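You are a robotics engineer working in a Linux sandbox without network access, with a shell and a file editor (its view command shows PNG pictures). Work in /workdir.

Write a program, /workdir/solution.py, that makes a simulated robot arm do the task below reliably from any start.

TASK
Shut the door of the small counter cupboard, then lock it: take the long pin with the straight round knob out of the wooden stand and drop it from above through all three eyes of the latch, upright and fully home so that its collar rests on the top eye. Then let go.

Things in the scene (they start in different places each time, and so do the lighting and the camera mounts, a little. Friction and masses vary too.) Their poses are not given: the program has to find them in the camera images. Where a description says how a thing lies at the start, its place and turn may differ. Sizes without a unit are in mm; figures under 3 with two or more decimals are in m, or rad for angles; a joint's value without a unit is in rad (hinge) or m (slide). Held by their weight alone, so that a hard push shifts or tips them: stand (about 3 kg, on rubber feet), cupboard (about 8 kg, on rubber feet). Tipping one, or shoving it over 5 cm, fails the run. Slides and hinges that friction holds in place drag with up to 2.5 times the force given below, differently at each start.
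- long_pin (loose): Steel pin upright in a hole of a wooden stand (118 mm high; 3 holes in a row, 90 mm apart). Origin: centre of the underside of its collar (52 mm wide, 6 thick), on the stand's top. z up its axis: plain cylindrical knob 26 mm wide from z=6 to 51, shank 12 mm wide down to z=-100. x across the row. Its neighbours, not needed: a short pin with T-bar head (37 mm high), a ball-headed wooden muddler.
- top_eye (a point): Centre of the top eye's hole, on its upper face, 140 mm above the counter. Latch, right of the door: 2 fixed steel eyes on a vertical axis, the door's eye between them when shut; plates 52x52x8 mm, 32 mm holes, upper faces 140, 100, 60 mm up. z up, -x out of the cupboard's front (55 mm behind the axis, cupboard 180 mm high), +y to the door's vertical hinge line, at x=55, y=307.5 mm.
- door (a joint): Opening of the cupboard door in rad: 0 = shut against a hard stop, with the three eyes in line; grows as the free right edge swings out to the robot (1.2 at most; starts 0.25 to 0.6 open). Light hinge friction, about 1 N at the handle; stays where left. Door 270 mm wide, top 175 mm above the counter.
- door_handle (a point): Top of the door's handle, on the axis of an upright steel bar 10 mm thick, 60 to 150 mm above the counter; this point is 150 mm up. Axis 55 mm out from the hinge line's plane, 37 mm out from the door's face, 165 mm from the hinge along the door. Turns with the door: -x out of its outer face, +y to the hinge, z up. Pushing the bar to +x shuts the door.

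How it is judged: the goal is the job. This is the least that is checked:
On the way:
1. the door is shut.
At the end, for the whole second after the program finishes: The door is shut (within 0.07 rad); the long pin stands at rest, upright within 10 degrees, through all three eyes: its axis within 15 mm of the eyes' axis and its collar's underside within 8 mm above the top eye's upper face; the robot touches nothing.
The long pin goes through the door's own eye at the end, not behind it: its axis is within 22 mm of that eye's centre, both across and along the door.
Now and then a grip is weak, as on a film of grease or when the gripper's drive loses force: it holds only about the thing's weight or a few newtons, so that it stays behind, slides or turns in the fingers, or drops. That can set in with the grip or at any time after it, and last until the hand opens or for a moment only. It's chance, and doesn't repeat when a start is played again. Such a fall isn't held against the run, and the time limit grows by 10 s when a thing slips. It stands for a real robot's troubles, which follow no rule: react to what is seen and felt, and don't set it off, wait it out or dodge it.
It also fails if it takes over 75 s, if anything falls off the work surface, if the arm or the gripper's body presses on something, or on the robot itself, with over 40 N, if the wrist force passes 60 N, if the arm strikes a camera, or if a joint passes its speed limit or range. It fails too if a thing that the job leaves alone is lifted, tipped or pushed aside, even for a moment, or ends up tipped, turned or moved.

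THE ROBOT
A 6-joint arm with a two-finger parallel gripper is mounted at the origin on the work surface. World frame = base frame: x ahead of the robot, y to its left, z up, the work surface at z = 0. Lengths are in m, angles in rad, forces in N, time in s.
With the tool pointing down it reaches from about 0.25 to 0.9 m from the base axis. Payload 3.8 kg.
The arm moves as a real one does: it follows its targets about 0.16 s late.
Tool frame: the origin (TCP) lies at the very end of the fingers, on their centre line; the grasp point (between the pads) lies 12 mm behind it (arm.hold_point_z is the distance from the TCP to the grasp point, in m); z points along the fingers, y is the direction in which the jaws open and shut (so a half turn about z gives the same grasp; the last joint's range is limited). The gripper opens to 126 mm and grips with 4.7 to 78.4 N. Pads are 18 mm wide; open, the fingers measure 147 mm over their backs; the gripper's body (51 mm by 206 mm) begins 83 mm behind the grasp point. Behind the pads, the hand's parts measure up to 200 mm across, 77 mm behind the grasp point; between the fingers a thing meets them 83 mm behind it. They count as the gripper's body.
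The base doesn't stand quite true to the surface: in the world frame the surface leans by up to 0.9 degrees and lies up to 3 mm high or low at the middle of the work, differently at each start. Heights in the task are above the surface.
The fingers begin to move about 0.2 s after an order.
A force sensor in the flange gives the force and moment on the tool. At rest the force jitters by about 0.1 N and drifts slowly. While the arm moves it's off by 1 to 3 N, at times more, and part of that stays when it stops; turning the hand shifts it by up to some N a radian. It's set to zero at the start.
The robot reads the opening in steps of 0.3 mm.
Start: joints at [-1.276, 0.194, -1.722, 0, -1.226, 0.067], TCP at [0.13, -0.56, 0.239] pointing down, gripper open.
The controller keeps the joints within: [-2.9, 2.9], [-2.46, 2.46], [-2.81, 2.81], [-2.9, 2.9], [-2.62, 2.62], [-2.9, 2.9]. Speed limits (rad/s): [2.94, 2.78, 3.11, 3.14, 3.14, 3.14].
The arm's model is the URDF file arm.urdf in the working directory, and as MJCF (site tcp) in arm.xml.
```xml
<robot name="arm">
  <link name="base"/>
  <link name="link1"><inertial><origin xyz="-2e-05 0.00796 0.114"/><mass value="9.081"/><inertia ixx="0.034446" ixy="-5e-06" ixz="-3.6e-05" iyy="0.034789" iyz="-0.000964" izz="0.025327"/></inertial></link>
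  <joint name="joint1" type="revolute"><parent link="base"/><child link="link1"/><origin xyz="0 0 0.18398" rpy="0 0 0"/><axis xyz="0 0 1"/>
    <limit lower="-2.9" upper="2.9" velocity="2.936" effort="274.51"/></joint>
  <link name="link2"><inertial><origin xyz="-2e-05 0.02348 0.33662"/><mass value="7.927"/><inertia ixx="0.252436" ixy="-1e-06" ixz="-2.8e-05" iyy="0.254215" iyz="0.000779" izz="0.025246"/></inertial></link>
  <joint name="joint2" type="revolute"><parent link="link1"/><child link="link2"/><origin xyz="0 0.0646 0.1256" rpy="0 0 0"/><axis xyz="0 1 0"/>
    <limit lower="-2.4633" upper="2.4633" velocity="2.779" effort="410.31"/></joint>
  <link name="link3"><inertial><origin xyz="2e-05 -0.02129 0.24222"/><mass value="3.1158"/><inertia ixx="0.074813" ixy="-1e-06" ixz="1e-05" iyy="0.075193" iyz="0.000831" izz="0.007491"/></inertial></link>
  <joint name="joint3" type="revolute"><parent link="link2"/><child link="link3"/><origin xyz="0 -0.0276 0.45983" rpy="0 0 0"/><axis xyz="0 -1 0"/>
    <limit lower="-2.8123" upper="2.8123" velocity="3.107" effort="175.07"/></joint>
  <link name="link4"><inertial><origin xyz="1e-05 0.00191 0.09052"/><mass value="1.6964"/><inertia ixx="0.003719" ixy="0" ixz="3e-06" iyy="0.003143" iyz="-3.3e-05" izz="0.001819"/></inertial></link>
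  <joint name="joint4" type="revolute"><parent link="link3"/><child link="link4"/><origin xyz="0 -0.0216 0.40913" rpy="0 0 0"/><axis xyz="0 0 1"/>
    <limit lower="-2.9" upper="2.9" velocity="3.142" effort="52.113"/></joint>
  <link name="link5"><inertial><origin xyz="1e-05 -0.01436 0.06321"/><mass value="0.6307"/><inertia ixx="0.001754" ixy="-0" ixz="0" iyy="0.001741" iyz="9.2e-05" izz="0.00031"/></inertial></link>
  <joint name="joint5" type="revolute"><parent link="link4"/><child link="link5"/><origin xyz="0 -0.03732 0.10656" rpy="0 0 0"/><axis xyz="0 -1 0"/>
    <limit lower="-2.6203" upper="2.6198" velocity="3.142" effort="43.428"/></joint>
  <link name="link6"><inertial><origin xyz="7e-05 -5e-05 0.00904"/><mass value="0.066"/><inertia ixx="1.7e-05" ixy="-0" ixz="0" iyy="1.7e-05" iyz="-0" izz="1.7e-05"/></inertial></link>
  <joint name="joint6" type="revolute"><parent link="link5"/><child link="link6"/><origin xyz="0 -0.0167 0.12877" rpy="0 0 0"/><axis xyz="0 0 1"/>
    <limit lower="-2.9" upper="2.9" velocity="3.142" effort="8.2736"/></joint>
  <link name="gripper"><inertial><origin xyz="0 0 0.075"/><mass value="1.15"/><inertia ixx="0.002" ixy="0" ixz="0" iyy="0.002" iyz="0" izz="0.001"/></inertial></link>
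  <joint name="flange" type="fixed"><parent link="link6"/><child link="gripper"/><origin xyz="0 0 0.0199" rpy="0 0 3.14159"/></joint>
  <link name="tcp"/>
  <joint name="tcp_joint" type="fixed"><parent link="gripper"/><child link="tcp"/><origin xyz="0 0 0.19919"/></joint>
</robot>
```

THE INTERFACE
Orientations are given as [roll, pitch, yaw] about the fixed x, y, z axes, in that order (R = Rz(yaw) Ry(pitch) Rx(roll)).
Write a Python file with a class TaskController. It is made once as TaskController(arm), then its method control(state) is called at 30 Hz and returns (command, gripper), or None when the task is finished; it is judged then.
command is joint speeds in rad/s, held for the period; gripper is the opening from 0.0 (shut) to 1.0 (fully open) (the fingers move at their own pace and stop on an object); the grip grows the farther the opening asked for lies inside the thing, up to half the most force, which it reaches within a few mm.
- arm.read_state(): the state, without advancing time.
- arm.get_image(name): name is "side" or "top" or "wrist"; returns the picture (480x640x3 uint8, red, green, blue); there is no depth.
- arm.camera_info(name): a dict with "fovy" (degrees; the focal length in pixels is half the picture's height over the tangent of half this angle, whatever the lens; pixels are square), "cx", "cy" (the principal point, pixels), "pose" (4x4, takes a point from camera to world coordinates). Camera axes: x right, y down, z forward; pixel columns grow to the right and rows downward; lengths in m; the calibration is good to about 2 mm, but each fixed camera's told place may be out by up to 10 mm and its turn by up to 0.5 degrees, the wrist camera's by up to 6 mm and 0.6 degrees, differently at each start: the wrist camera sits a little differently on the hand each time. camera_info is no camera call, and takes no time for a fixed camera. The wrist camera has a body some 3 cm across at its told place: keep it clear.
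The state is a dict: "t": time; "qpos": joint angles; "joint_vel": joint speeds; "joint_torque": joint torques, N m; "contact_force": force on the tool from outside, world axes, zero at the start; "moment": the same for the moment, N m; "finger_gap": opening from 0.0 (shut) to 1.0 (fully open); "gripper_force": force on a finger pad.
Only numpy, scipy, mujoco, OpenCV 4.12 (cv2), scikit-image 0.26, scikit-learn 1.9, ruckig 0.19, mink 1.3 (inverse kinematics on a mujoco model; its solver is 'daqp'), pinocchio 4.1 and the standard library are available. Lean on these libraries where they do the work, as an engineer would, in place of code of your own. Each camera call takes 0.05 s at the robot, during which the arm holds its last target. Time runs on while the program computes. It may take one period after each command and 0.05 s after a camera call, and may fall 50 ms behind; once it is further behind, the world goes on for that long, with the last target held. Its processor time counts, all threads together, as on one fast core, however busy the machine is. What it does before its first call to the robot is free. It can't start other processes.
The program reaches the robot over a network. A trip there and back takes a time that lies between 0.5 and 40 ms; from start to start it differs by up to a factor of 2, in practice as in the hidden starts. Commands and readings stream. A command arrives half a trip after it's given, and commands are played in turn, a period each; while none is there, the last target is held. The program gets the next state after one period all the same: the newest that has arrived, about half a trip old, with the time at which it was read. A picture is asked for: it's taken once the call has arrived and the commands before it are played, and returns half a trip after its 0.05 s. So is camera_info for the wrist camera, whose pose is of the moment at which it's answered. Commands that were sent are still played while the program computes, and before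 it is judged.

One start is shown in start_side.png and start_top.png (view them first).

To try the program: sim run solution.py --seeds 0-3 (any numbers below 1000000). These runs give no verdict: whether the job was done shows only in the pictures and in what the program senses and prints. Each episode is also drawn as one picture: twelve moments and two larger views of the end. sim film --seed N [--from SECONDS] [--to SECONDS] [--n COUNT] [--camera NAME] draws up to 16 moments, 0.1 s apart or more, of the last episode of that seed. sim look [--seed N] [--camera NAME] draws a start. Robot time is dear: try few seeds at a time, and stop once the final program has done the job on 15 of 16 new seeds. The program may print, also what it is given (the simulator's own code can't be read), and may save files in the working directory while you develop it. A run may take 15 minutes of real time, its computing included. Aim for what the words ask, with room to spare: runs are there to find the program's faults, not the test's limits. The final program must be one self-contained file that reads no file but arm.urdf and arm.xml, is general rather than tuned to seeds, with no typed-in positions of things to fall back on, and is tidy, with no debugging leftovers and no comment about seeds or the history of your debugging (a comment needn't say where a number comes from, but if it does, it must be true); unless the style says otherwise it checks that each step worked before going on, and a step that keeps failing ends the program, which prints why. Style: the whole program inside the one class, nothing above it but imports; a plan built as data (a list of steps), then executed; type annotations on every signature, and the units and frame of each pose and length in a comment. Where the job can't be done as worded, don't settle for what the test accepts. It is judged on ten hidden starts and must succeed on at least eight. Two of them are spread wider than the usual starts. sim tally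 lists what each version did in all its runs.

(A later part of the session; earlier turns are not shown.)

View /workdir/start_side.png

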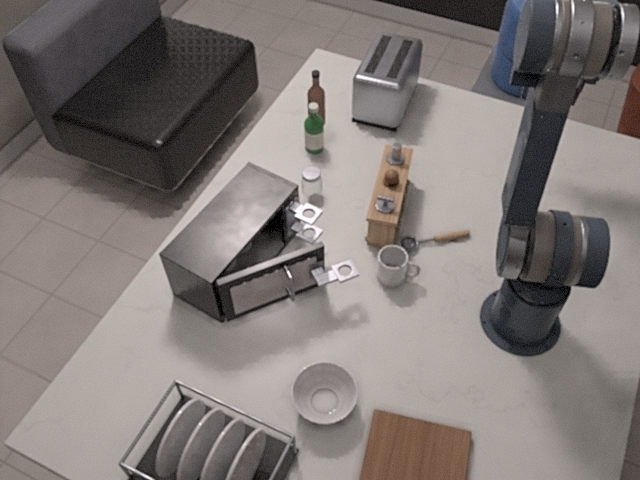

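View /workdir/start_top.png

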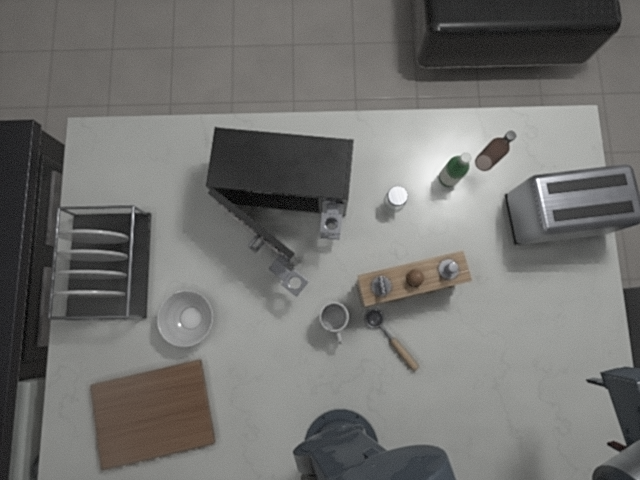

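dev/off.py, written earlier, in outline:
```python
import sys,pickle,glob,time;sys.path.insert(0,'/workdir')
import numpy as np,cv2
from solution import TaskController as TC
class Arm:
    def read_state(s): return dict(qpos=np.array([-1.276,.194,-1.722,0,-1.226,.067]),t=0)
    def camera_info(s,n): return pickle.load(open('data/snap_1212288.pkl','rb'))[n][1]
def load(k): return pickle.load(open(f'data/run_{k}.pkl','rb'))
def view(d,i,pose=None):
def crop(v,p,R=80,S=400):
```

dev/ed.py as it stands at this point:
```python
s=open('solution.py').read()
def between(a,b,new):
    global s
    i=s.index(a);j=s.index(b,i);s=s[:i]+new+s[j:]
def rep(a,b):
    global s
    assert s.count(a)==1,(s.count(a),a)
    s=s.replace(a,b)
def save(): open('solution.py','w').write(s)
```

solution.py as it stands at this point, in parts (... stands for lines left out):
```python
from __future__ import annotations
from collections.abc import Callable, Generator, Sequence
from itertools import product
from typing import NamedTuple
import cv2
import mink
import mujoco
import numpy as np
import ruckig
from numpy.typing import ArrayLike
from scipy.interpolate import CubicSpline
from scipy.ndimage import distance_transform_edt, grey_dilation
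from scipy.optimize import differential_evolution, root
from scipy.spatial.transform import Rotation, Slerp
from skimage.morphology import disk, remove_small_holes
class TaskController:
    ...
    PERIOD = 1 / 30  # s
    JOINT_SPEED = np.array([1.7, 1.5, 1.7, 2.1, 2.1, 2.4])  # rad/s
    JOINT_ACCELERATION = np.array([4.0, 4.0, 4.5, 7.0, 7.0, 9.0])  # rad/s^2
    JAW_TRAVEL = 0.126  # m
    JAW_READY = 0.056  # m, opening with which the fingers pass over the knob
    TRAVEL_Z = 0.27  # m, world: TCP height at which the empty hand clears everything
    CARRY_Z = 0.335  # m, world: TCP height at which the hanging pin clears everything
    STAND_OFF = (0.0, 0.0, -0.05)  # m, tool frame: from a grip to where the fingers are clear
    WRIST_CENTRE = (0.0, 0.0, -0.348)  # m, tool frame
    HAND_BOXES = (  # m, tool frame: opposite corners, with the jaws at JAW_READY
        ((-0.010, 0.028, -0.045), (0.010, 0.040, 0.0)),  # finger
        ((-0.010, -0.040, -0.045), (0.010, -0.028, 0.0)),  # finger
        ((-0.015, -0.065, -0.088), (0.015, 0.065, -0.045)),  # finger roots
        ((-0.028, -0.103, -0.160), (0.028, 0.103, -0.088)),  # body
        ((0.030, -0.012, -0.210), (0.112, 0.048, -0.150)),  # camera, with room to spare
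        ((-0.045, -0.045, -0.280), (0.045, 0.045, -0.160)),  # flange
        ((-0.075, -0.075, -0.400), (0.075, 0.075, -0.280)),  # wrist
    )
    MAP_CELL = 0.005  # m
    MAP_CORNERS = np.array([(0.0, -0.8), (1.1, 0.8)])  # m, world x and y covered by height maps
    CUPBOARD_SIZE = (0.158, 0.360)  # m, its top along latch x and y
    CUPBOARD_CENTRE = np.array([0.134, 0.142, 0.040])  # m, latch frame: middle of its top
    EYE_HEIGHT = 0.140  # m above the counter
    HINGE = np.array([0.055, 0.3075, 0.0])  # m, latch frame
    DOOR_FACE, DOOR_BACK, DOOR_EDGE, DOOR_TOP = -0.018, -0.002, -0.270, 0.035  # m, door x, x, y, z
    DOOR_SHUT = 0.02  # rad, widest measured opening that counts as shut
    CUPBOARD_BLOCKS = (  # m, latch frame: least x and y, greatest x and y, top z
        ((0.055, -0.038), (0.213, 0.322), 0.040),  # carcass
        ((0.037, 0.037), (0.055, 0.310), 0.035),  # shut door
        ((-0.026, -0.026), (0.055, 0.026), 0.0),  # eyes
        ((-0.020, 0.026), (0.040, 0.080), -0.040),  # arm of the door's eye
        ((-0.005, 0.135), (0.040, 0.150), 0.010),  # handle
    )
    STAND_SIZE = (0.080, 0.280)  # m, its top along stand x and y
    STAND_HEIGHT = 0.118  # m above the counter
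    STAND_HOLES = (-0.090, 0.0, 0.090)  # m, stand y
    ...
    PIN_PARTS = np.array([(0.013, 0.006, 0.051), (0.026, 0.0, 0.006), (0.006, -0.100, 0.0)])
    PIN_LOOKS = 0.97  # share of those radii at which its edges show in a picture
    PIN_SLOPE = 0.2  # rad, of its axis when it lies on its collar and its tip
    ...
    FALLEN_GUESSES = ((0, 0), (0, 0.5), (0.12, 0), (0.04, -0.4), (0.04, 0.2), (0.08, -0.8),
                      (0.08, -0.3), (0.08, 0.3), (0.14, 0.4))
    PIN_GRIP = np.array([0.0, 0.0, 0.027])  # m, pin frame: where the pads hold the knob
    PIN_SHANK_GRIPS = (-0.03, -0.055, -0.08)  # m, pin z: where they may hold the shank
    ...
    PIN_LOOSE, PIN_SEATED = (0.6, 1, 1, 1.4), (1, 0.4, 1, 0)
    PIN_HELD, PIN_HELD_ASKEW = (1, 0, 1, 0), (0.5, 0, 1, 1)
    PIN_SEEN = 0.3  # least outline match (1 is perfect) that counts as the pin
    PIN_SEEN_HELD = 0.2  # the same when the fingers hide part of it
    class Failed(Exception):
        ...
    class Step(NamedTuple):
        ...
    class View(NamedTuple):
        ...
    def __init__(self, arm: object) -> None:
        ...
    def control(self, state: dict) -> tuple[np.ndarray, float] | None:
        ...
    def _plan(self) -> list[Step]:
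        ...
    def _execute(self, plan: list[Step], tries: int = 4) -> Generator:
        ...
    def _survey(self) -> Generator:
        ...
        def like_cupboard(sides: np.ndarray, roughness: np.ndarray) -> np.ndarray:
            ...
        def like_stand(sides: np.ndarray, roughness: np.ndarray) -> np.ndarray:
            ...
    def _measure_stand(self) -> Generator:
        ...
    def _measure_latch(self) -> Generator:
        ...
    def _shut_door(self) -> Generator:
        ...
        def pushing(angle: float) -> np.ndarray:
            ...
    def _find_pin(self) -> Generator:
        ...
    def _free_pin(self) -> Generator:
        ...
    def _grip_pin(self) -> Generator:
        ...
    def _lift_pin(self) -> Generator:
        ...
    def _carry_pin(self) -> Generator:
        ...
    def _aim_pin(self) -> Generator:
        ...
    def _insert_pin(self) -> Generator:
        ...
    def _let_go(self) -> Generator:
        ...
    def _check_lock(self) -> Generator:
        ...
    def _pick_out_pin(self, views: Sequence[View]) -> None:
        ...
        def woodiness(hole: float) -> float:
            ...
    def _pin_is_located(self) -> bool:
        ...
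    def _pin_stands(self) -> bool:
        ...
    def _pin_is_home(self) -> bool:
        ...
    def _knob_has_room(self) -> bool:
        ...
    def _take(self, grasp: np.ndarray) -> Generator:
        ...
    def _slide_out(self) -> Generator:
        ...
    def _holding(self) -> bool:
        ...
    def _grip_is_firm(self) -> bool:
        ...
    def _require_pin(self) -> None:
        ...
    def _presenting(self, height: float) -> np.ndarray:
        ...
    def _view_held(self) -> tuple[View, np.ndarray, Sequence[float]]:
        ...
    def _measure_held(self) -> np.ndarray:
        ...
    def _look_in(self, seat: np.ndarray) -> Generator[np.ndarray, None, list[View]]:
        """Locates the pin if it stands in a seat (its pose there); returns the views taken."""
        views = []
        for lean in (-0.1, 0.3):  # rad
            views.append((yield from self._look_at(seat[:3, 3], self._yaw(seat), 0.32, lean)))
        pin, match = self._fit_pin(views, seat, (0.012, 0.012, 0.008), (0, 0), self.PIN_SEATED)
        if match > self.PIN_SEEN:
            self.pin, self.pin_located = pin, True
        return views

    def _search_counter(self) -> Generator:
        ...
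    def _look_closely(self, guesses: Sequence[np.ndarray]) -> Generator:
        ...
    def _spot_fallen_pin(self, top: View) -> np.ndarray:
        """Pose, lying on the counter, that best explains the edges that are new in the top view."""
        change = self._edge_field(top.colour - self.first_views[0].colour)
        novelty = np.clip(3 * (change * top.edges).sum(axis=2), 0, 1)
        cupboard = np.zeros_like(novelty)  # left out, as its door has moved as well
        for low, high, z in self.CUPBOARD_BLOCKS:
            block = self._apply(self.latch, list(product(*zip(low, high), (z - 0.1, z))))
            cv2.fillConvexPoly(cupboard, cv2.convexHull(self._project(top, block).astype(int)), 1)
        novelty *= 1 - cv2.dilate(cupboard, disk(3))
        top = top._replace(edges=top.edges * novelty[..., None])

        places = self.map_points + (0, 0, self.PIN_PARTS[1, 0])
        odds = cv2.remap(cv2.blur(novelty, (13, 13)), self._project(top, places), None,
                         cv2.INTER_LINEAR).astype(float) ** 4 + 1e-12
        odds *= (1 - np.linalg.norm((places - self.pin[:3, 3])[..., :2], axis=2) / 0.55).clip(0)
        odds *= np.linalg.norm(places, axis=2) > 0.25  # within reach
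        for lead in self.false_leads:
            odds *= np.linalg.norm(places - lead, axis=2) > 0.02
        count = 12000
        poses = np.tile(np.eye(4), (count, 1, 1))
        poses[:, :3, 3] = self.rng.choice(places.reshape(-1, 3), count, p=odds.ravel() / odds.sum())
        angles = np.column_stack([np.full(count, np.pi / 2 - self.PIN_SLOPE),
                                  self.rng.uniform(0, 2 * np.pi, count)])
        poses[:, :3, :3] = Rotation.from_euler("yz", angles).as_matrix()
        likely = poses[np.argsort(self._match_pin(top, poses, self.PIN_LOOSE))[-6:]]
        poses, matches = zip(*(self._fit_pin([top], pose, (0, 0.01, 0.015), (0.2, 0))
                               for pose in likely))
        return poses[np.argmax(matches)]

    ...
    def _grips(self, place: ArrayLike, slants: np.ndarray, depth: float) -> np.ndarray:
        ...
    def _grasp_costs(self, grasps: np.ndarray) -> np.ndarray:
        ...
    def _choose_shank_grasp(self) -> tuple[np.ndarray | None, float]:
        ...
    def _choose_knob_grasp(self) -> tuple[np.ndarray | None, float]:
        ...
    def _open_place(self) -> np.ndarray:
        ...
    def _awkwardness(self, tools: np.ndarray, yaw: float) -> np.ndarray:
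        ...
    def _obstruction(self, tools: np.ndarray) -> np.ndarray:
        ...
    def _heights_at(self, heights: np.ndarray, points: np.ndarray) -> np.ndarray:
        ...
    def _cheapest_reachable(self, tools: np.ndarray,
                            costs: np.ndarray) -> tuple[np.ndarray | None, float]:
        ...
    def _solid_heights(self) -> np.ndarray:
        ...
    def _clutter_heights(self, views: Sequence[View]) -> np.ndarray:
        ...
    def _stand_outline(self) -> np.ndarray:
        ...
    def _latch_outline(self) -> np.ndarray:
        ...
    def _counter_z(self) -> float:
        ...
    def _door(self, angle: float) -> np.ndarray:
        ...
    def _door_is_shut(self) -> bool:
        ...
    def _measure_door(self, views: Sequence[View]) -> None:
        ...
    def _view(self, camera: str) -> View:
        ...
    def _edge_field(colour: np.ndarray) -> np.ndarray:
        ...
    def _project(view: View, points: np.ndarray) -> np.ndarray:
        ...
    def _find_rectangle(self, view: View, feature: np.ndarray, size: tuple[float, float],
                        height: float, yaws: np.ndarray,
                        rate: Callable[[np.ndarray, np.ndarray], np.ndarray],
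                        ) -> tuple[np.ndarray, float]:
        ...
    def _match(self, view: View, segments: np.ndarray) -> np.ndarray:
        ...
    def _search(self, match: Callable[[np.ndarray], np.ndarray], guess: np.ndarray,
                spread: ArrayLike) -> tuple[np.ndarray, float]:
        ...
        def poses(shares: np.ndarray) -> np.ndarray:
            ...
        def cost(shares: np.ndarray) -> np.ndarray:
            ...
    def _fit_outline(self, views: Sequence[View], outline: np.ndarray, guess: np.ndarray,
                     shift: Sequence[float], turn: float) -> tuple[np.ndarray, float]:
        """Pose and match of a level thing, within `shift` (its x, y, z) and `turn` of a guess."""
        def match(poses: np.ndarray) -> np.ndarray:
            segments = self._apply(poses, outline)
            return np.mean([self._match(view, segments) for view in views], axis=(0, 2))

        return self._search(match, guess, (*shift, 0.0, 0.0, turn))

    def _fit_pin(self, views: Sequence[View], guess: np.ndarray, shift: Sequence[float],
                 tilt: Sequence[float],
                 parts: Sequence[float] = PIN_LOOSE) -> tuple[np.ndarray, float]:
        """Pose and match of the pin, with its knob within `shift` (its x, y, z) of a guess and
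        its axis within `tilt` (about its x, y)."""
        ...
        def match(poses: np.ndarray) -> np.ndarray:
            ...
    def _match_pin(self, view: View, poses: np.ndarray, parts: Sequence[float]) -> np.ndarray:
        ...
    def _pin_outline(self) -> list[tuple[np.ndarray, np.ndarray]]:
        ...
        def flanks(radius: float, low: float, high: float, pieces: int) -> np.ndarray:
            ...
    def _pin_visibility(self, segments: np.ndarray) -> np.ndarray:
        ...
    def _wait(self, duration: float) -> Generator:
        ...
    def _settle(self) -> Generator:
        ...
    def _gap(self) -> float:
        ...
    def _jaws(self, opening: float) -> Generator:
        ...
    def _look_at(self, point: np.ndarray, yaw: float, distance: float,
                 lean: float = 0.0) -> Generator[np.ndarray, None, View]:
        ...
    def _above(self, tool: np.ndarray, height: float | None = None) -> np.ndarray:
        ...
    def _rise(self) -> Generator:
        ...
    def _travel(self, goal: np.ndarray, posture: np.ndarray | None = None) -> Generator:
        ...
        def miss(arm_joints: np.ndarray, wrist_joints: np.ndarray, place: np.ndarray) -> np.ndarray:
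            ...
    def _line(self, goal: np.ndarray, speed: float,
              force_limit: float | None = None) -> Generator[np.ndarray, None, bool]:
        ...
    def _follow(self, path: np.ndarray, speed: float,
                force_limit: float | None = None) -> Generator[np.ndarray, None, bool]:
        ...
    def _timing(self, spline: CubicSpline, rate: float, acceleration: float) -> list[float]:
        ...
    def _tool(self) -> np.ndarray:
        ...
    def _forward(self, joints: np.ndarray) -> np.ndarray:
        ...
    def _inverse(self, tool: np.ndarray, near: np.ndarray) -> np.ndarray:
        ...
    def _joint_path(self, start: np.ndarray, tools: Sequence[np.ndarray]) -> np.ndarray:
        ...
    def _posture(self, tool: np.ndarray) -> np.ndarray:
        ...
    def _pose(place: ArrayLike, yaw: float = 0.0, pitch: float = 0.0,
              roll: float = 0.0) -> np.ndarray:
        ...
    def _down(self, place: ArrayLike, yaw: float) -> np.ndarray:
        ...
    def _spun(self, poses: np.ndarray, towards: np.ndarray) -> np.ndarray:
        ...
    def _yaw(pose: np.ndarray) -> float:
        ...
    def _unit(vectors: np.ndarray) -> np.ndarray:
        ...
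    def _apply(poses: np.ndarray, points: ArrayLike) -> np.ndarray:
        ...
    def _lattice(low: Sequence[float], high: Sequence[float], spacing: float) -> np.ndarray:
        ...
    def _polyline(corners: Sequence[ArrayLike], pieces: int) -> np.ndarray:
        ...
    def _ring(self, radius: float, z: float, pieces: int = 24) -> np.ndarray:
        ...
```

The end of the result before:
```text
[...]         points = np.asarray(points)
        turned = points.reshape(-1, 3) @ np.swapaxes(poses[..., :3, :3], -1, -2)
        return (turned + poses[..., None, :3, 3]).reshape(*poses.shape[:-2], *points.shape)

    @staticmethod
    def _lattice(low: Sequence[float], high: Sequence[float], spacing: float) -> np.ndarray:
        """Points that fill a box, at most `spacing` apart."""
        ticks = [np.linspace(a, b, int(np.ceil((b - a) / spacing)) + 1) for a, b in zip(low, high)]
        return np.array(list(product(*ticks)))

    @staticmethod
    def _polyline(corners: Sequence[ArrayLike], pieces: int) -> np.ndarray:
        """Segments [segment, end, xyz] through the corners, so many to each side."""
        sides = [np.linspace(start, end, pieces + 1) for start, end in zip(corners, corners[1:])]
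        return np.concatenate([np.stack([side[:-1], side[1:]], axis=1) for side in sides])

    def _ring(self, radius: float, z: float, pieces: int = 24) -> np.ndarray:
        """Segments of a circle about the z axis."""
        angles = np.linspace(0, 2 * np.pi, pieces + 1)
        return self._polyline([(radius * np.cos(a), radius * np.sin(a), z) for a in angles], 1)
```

```bash
cd /workdir; cat > dev/t14.py <<'E'
import sys;sys.path.insert(0,'dev')
from off import *
I=[];O=C._stand_outline()
for f in sorted(glob.glob('data/run_*')):
    d=pickle.load(open(f,'rb'));idx=[i for i,v in enumerate(d['views']) if v[0]=='measure stand'][:3];o=''
    for i in idx:
        v=view(d,i);R=[C._fit_outline([v],O,d['stand']@C._pose((*C.rng.uniform(-.015,.015,2),0)),(.045,.045,.015),.4) for _ in range(4)]
        b=max(R,key=lambda r:r[1]);w=max(R,key=lambda r:np.abs(r[0]-b[0])[:3,3].max());e=(w[0]-b[0])[:3,3]*1e3
        o+=f' | {b[1]:.2f} dz {1e3*(b[0]-d["stand"])[2,3]:4.1f}'+(f' BAD {e.round(1)} {w[1]:.2f}' if abs(e).max()>1.5 else '')
        if abs(e).max()>3 or '75596' in f:
            im=d['views'][i][2][...,::-1].copy()
            for p,c in((w[0],(0,0,255)),(b[0],(0,255,0))):
                for u in C._project(v,C._apply(p,O[:,0])): cv2.circle(im,tuple(u.round().astype(int)),1,c,-1)
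            I.append(im)
    print(f[9:],o)
tile(I[-9:],3)
E
python dev/t14.py
```

View /workdir/dev/m.png

```text
12126.pkl  | 0.57 dz -3.7 | 0.68 dz -1.7 | 0.47 dz -3.7 BAD [ -0.3 -34.4  -2.3] 0.30
1308.pkl  | 0.71 dz  2.7 | 0.73 dz  4.4 | 0.65 dz  1.6
1760.pkl  | 0.63 dz  1.4 | 0.70 dz  1.5 | 0.47 dz  0.1
39828.pkl  | 0.65 dz  7.1 | 0.56 dz  7.9 | 0.60 dz  6.5
48610.pkl  | 0.65 dz  4.3 | 0.75 dz  2.3 | 0.60 dz  3.2
50402.pkl  | 0.60 dz  3.7 | 0.68 dz  4.1 | 0.56 dz  2.4
51590.pkl  | 0.67 dz  3.0 | 0.65 dz  5.0 | 0.52 dz  2.3
57589.pkl  | 0.54 dz -2.0 | 0.61 dz -4.3 | 0.55 dz -2.8
61921.pkl  | 0.63 dz  1.3 | 0.50 dz  1.7 | 0.53 dz -0.8
63076.pkl  | 0.49 dz  1.6 | 0.61 dz  1.3 | 0.62 dz  0.8
68185.pkl  | 0.72 dz  0.6 | 0.70 dz  0.2 | 0.69 dz -0.0
68937.pkl  | 0.56 dz  5.2 | 0.66 dz  4.9 | 0.48 dz  5.6
71582.pkl  | 0.66 dz  2.7 | 0.63 dz  5.8 | 0.56 dz  2.9
7322.pkl  | 0.61 dz  2.8 | 0.70 dz  1.1 | 0.63 dz  1.3
74188.pkl  | 0.57 dz -1.0 | 0.68 dz  1.1 | 0.62 dz -1.3
75596.pkl  | 0.68 dz -0.3 BAD [ 7.6 28.5 -9.3] 0.54 | 0.72 dz -3.7 | 0.65 dz -1.0
78851.pkl  | 0.64 dz  1.2 | 0.55 dz  0.3 | 0.58 dz  0.3
79719.pkl  | 0.45 dz  3.5 BAD [ 14.8 -33.6  -6.2] 0.34 | 0.53 dz  3.6 | 0.58 dz  3.4
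80637.pkl  | 0.63 dz  3.2 | 0.71 dz  3.9 | 0.61 dz  1.4
80770.pkl  | 0.62 dz -2.4 | 0.65 dz -1.0 | 0.51 dz -3.3
81226.pkl  | 0.65 dz  0.5 | 0.74 dz  3.4 | 0.63 dz  0.5
83925.pkl  | 0.65 dz -0.1 | 0.71 dz  2.0 | 0.62 dz -0.6
8405.pkl  | 0.53 dz -5.4 | 0.54 dz -4.9 | 0.60 dz -4.9
86124.pkl  | 0.48 dz  2.0 BAD [-16.4  28.9  -4.8] 0.36 | 0.59 dz  4.1 | 0.49 dz  2.9
94316.pkl  | 0.60 dz  2.8 | 0.58 dz  3.4 | 0.48 dz  1.4
97856.pkl  | 0.61 dz -0.7 | 0.66 dz  0.7 | 0.54 dz -1.0
```

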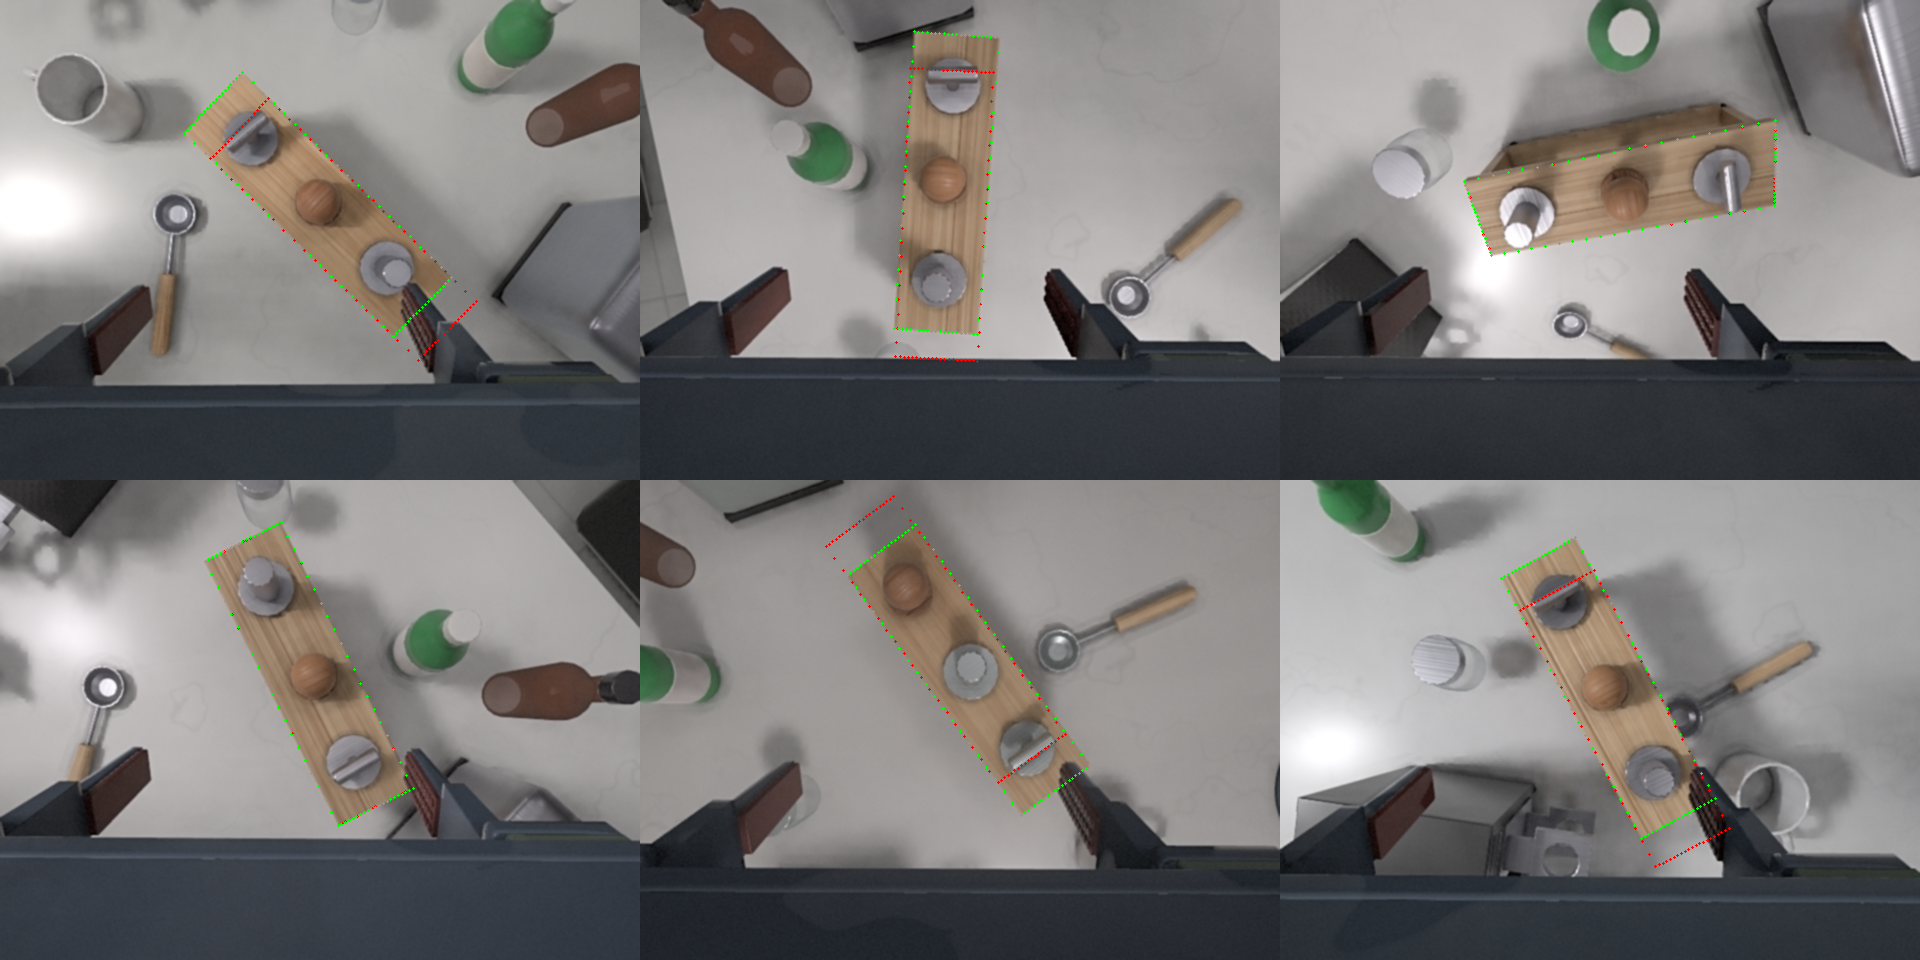

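```bash
cd /workdir; python - <<'E'
import sys;sys.path.insert(0,'dev')
import ed;from ed import *
rep("        return self._search(match, guess, (*shift, 0.0, 0.0, turn))\n","""        # A single search can settle on a parallel edge.
        poses, matches = zip(*(self._search(match, guess, (*shift, 0, 0, turn)) for _ in range(2)))
        return poses[np.argmax(matches)], max(matches)
""")
rep("        pin, match = self._fit_pin(views, seat, (0.012, 0.012, 0.008), (0, 0), self.PIN_SEATED)","        play = (0.012, 0.012, 0.005)  # m, the seat's frame\n        pin, match = self._fit_pin(views, seat, play, (0, 0), self.PIN_SEATED)")
rep("        places = self.map_points + (0, 0, self.PIN_PARTS[1, 0])\n","        places = self.map_points + (0, 0, self.PIN_PARTS[1, 0])  # m, world: the collar's centre\n")
save()
E
sim run solution.py --seeds 1000-1007 | tee dev/f1.txt
```

```text
seed 1000: ran (38.15 s, 2.08 s of it while the program computed)
  peaks (forces smoothed over 0.04 s; joint_speed as a share of its limit): {'wrist_N': 12.81, 'joint_speed': 0.76}
  printed:
    The door is shut and the pin is home.
seed 1001: ran (36.0 s, 2.07 s of it while the program computed)
  peaks (forces smoothed over 0.04 s; joint_speed as a share of its limit): {'wrist_N': 8.48, 'joint_speed': 0.76}
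  printed:
    The door is shut and the pin is home.
seed 1002: ran (37.61 s, 2.25 s of it while the program computed)
  peaks (forces smoothed over 0.04 s; joint_speed as a share of its limit): {'wrist_N': 11.07, 'joint_speed': 0.76}
  printed:
    2.3 s: 'measure stand' failed: the stand's outline is not in the wrist picture
    The door is shut and the pin is home.
seed 1003: ran (37.9 s, 2.04 s of it while the program computed)
  peaks (forces smoothed over 0.04 s; joint_speed as a share of its limit): {'wrist_N': 11.45, 'joint_speed': 0.76}
  printed:
    The door is shut and the pin is home.
seed 1004: ran (36.55 s, 1.92 s of it while the program computed)
  peaks (forces smoothed over 0.04 s; joint_speed as a share of its limit): {'wrist_N': 9.82, 'joint_speed': 0.76}
  printed:
    The door is shut and the pin is home.
seed 1005: ran (38.33 s, 2.16 s of it while the program computed)
  peaks (forces smoothed over 0.04 s; joint_speed as a share of its limit): {'wrist_N': 12.05, 'joint_speed': 0.76}
  printed:
    The door is shut and the pin is home.
seed 1006: ran (38.38 s, 2.12 s of it while the program computed)
  peaks (forces smoothed over 0.04 s; joint_speed as a share of its limit): {'wrist_N': 11.98, 'joint_speed': 0.76}
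  printed:
    The door is shut and the pin is home.
seed 1007: ran (39.03 s, 2.17 s of it while the program computed)
  peaks (forces smoothed over 0.04 s; joint_speed as a share of its limit): {'wrist_N': 12.99, 'joint_speed': 0.76}
  printed:
    The door is shut and the pin is home.
seed 1000 drawn, picture: /workdir/pics/film_43_1000.png
seed 1001 drawn, picture: /workdir/pics/film_43_1001.png
seed 1002 drawn, picture: /workdir/pics/film_43_1002.png
seed 1003 drawn, picture: /workdir/pics/film_43_1003.png
seed 1004 drawn, picture: /workdir/pics/film_43_1004.png
seed 1005 drawn, picture: /workdir/pics/film_43_1005.png
seed 1006 drawn, picture: /workdir/pics/film_43_1006.png
seed 1007 drawn, picture: /workdir/pics/film_43_1007.png
8 run
```

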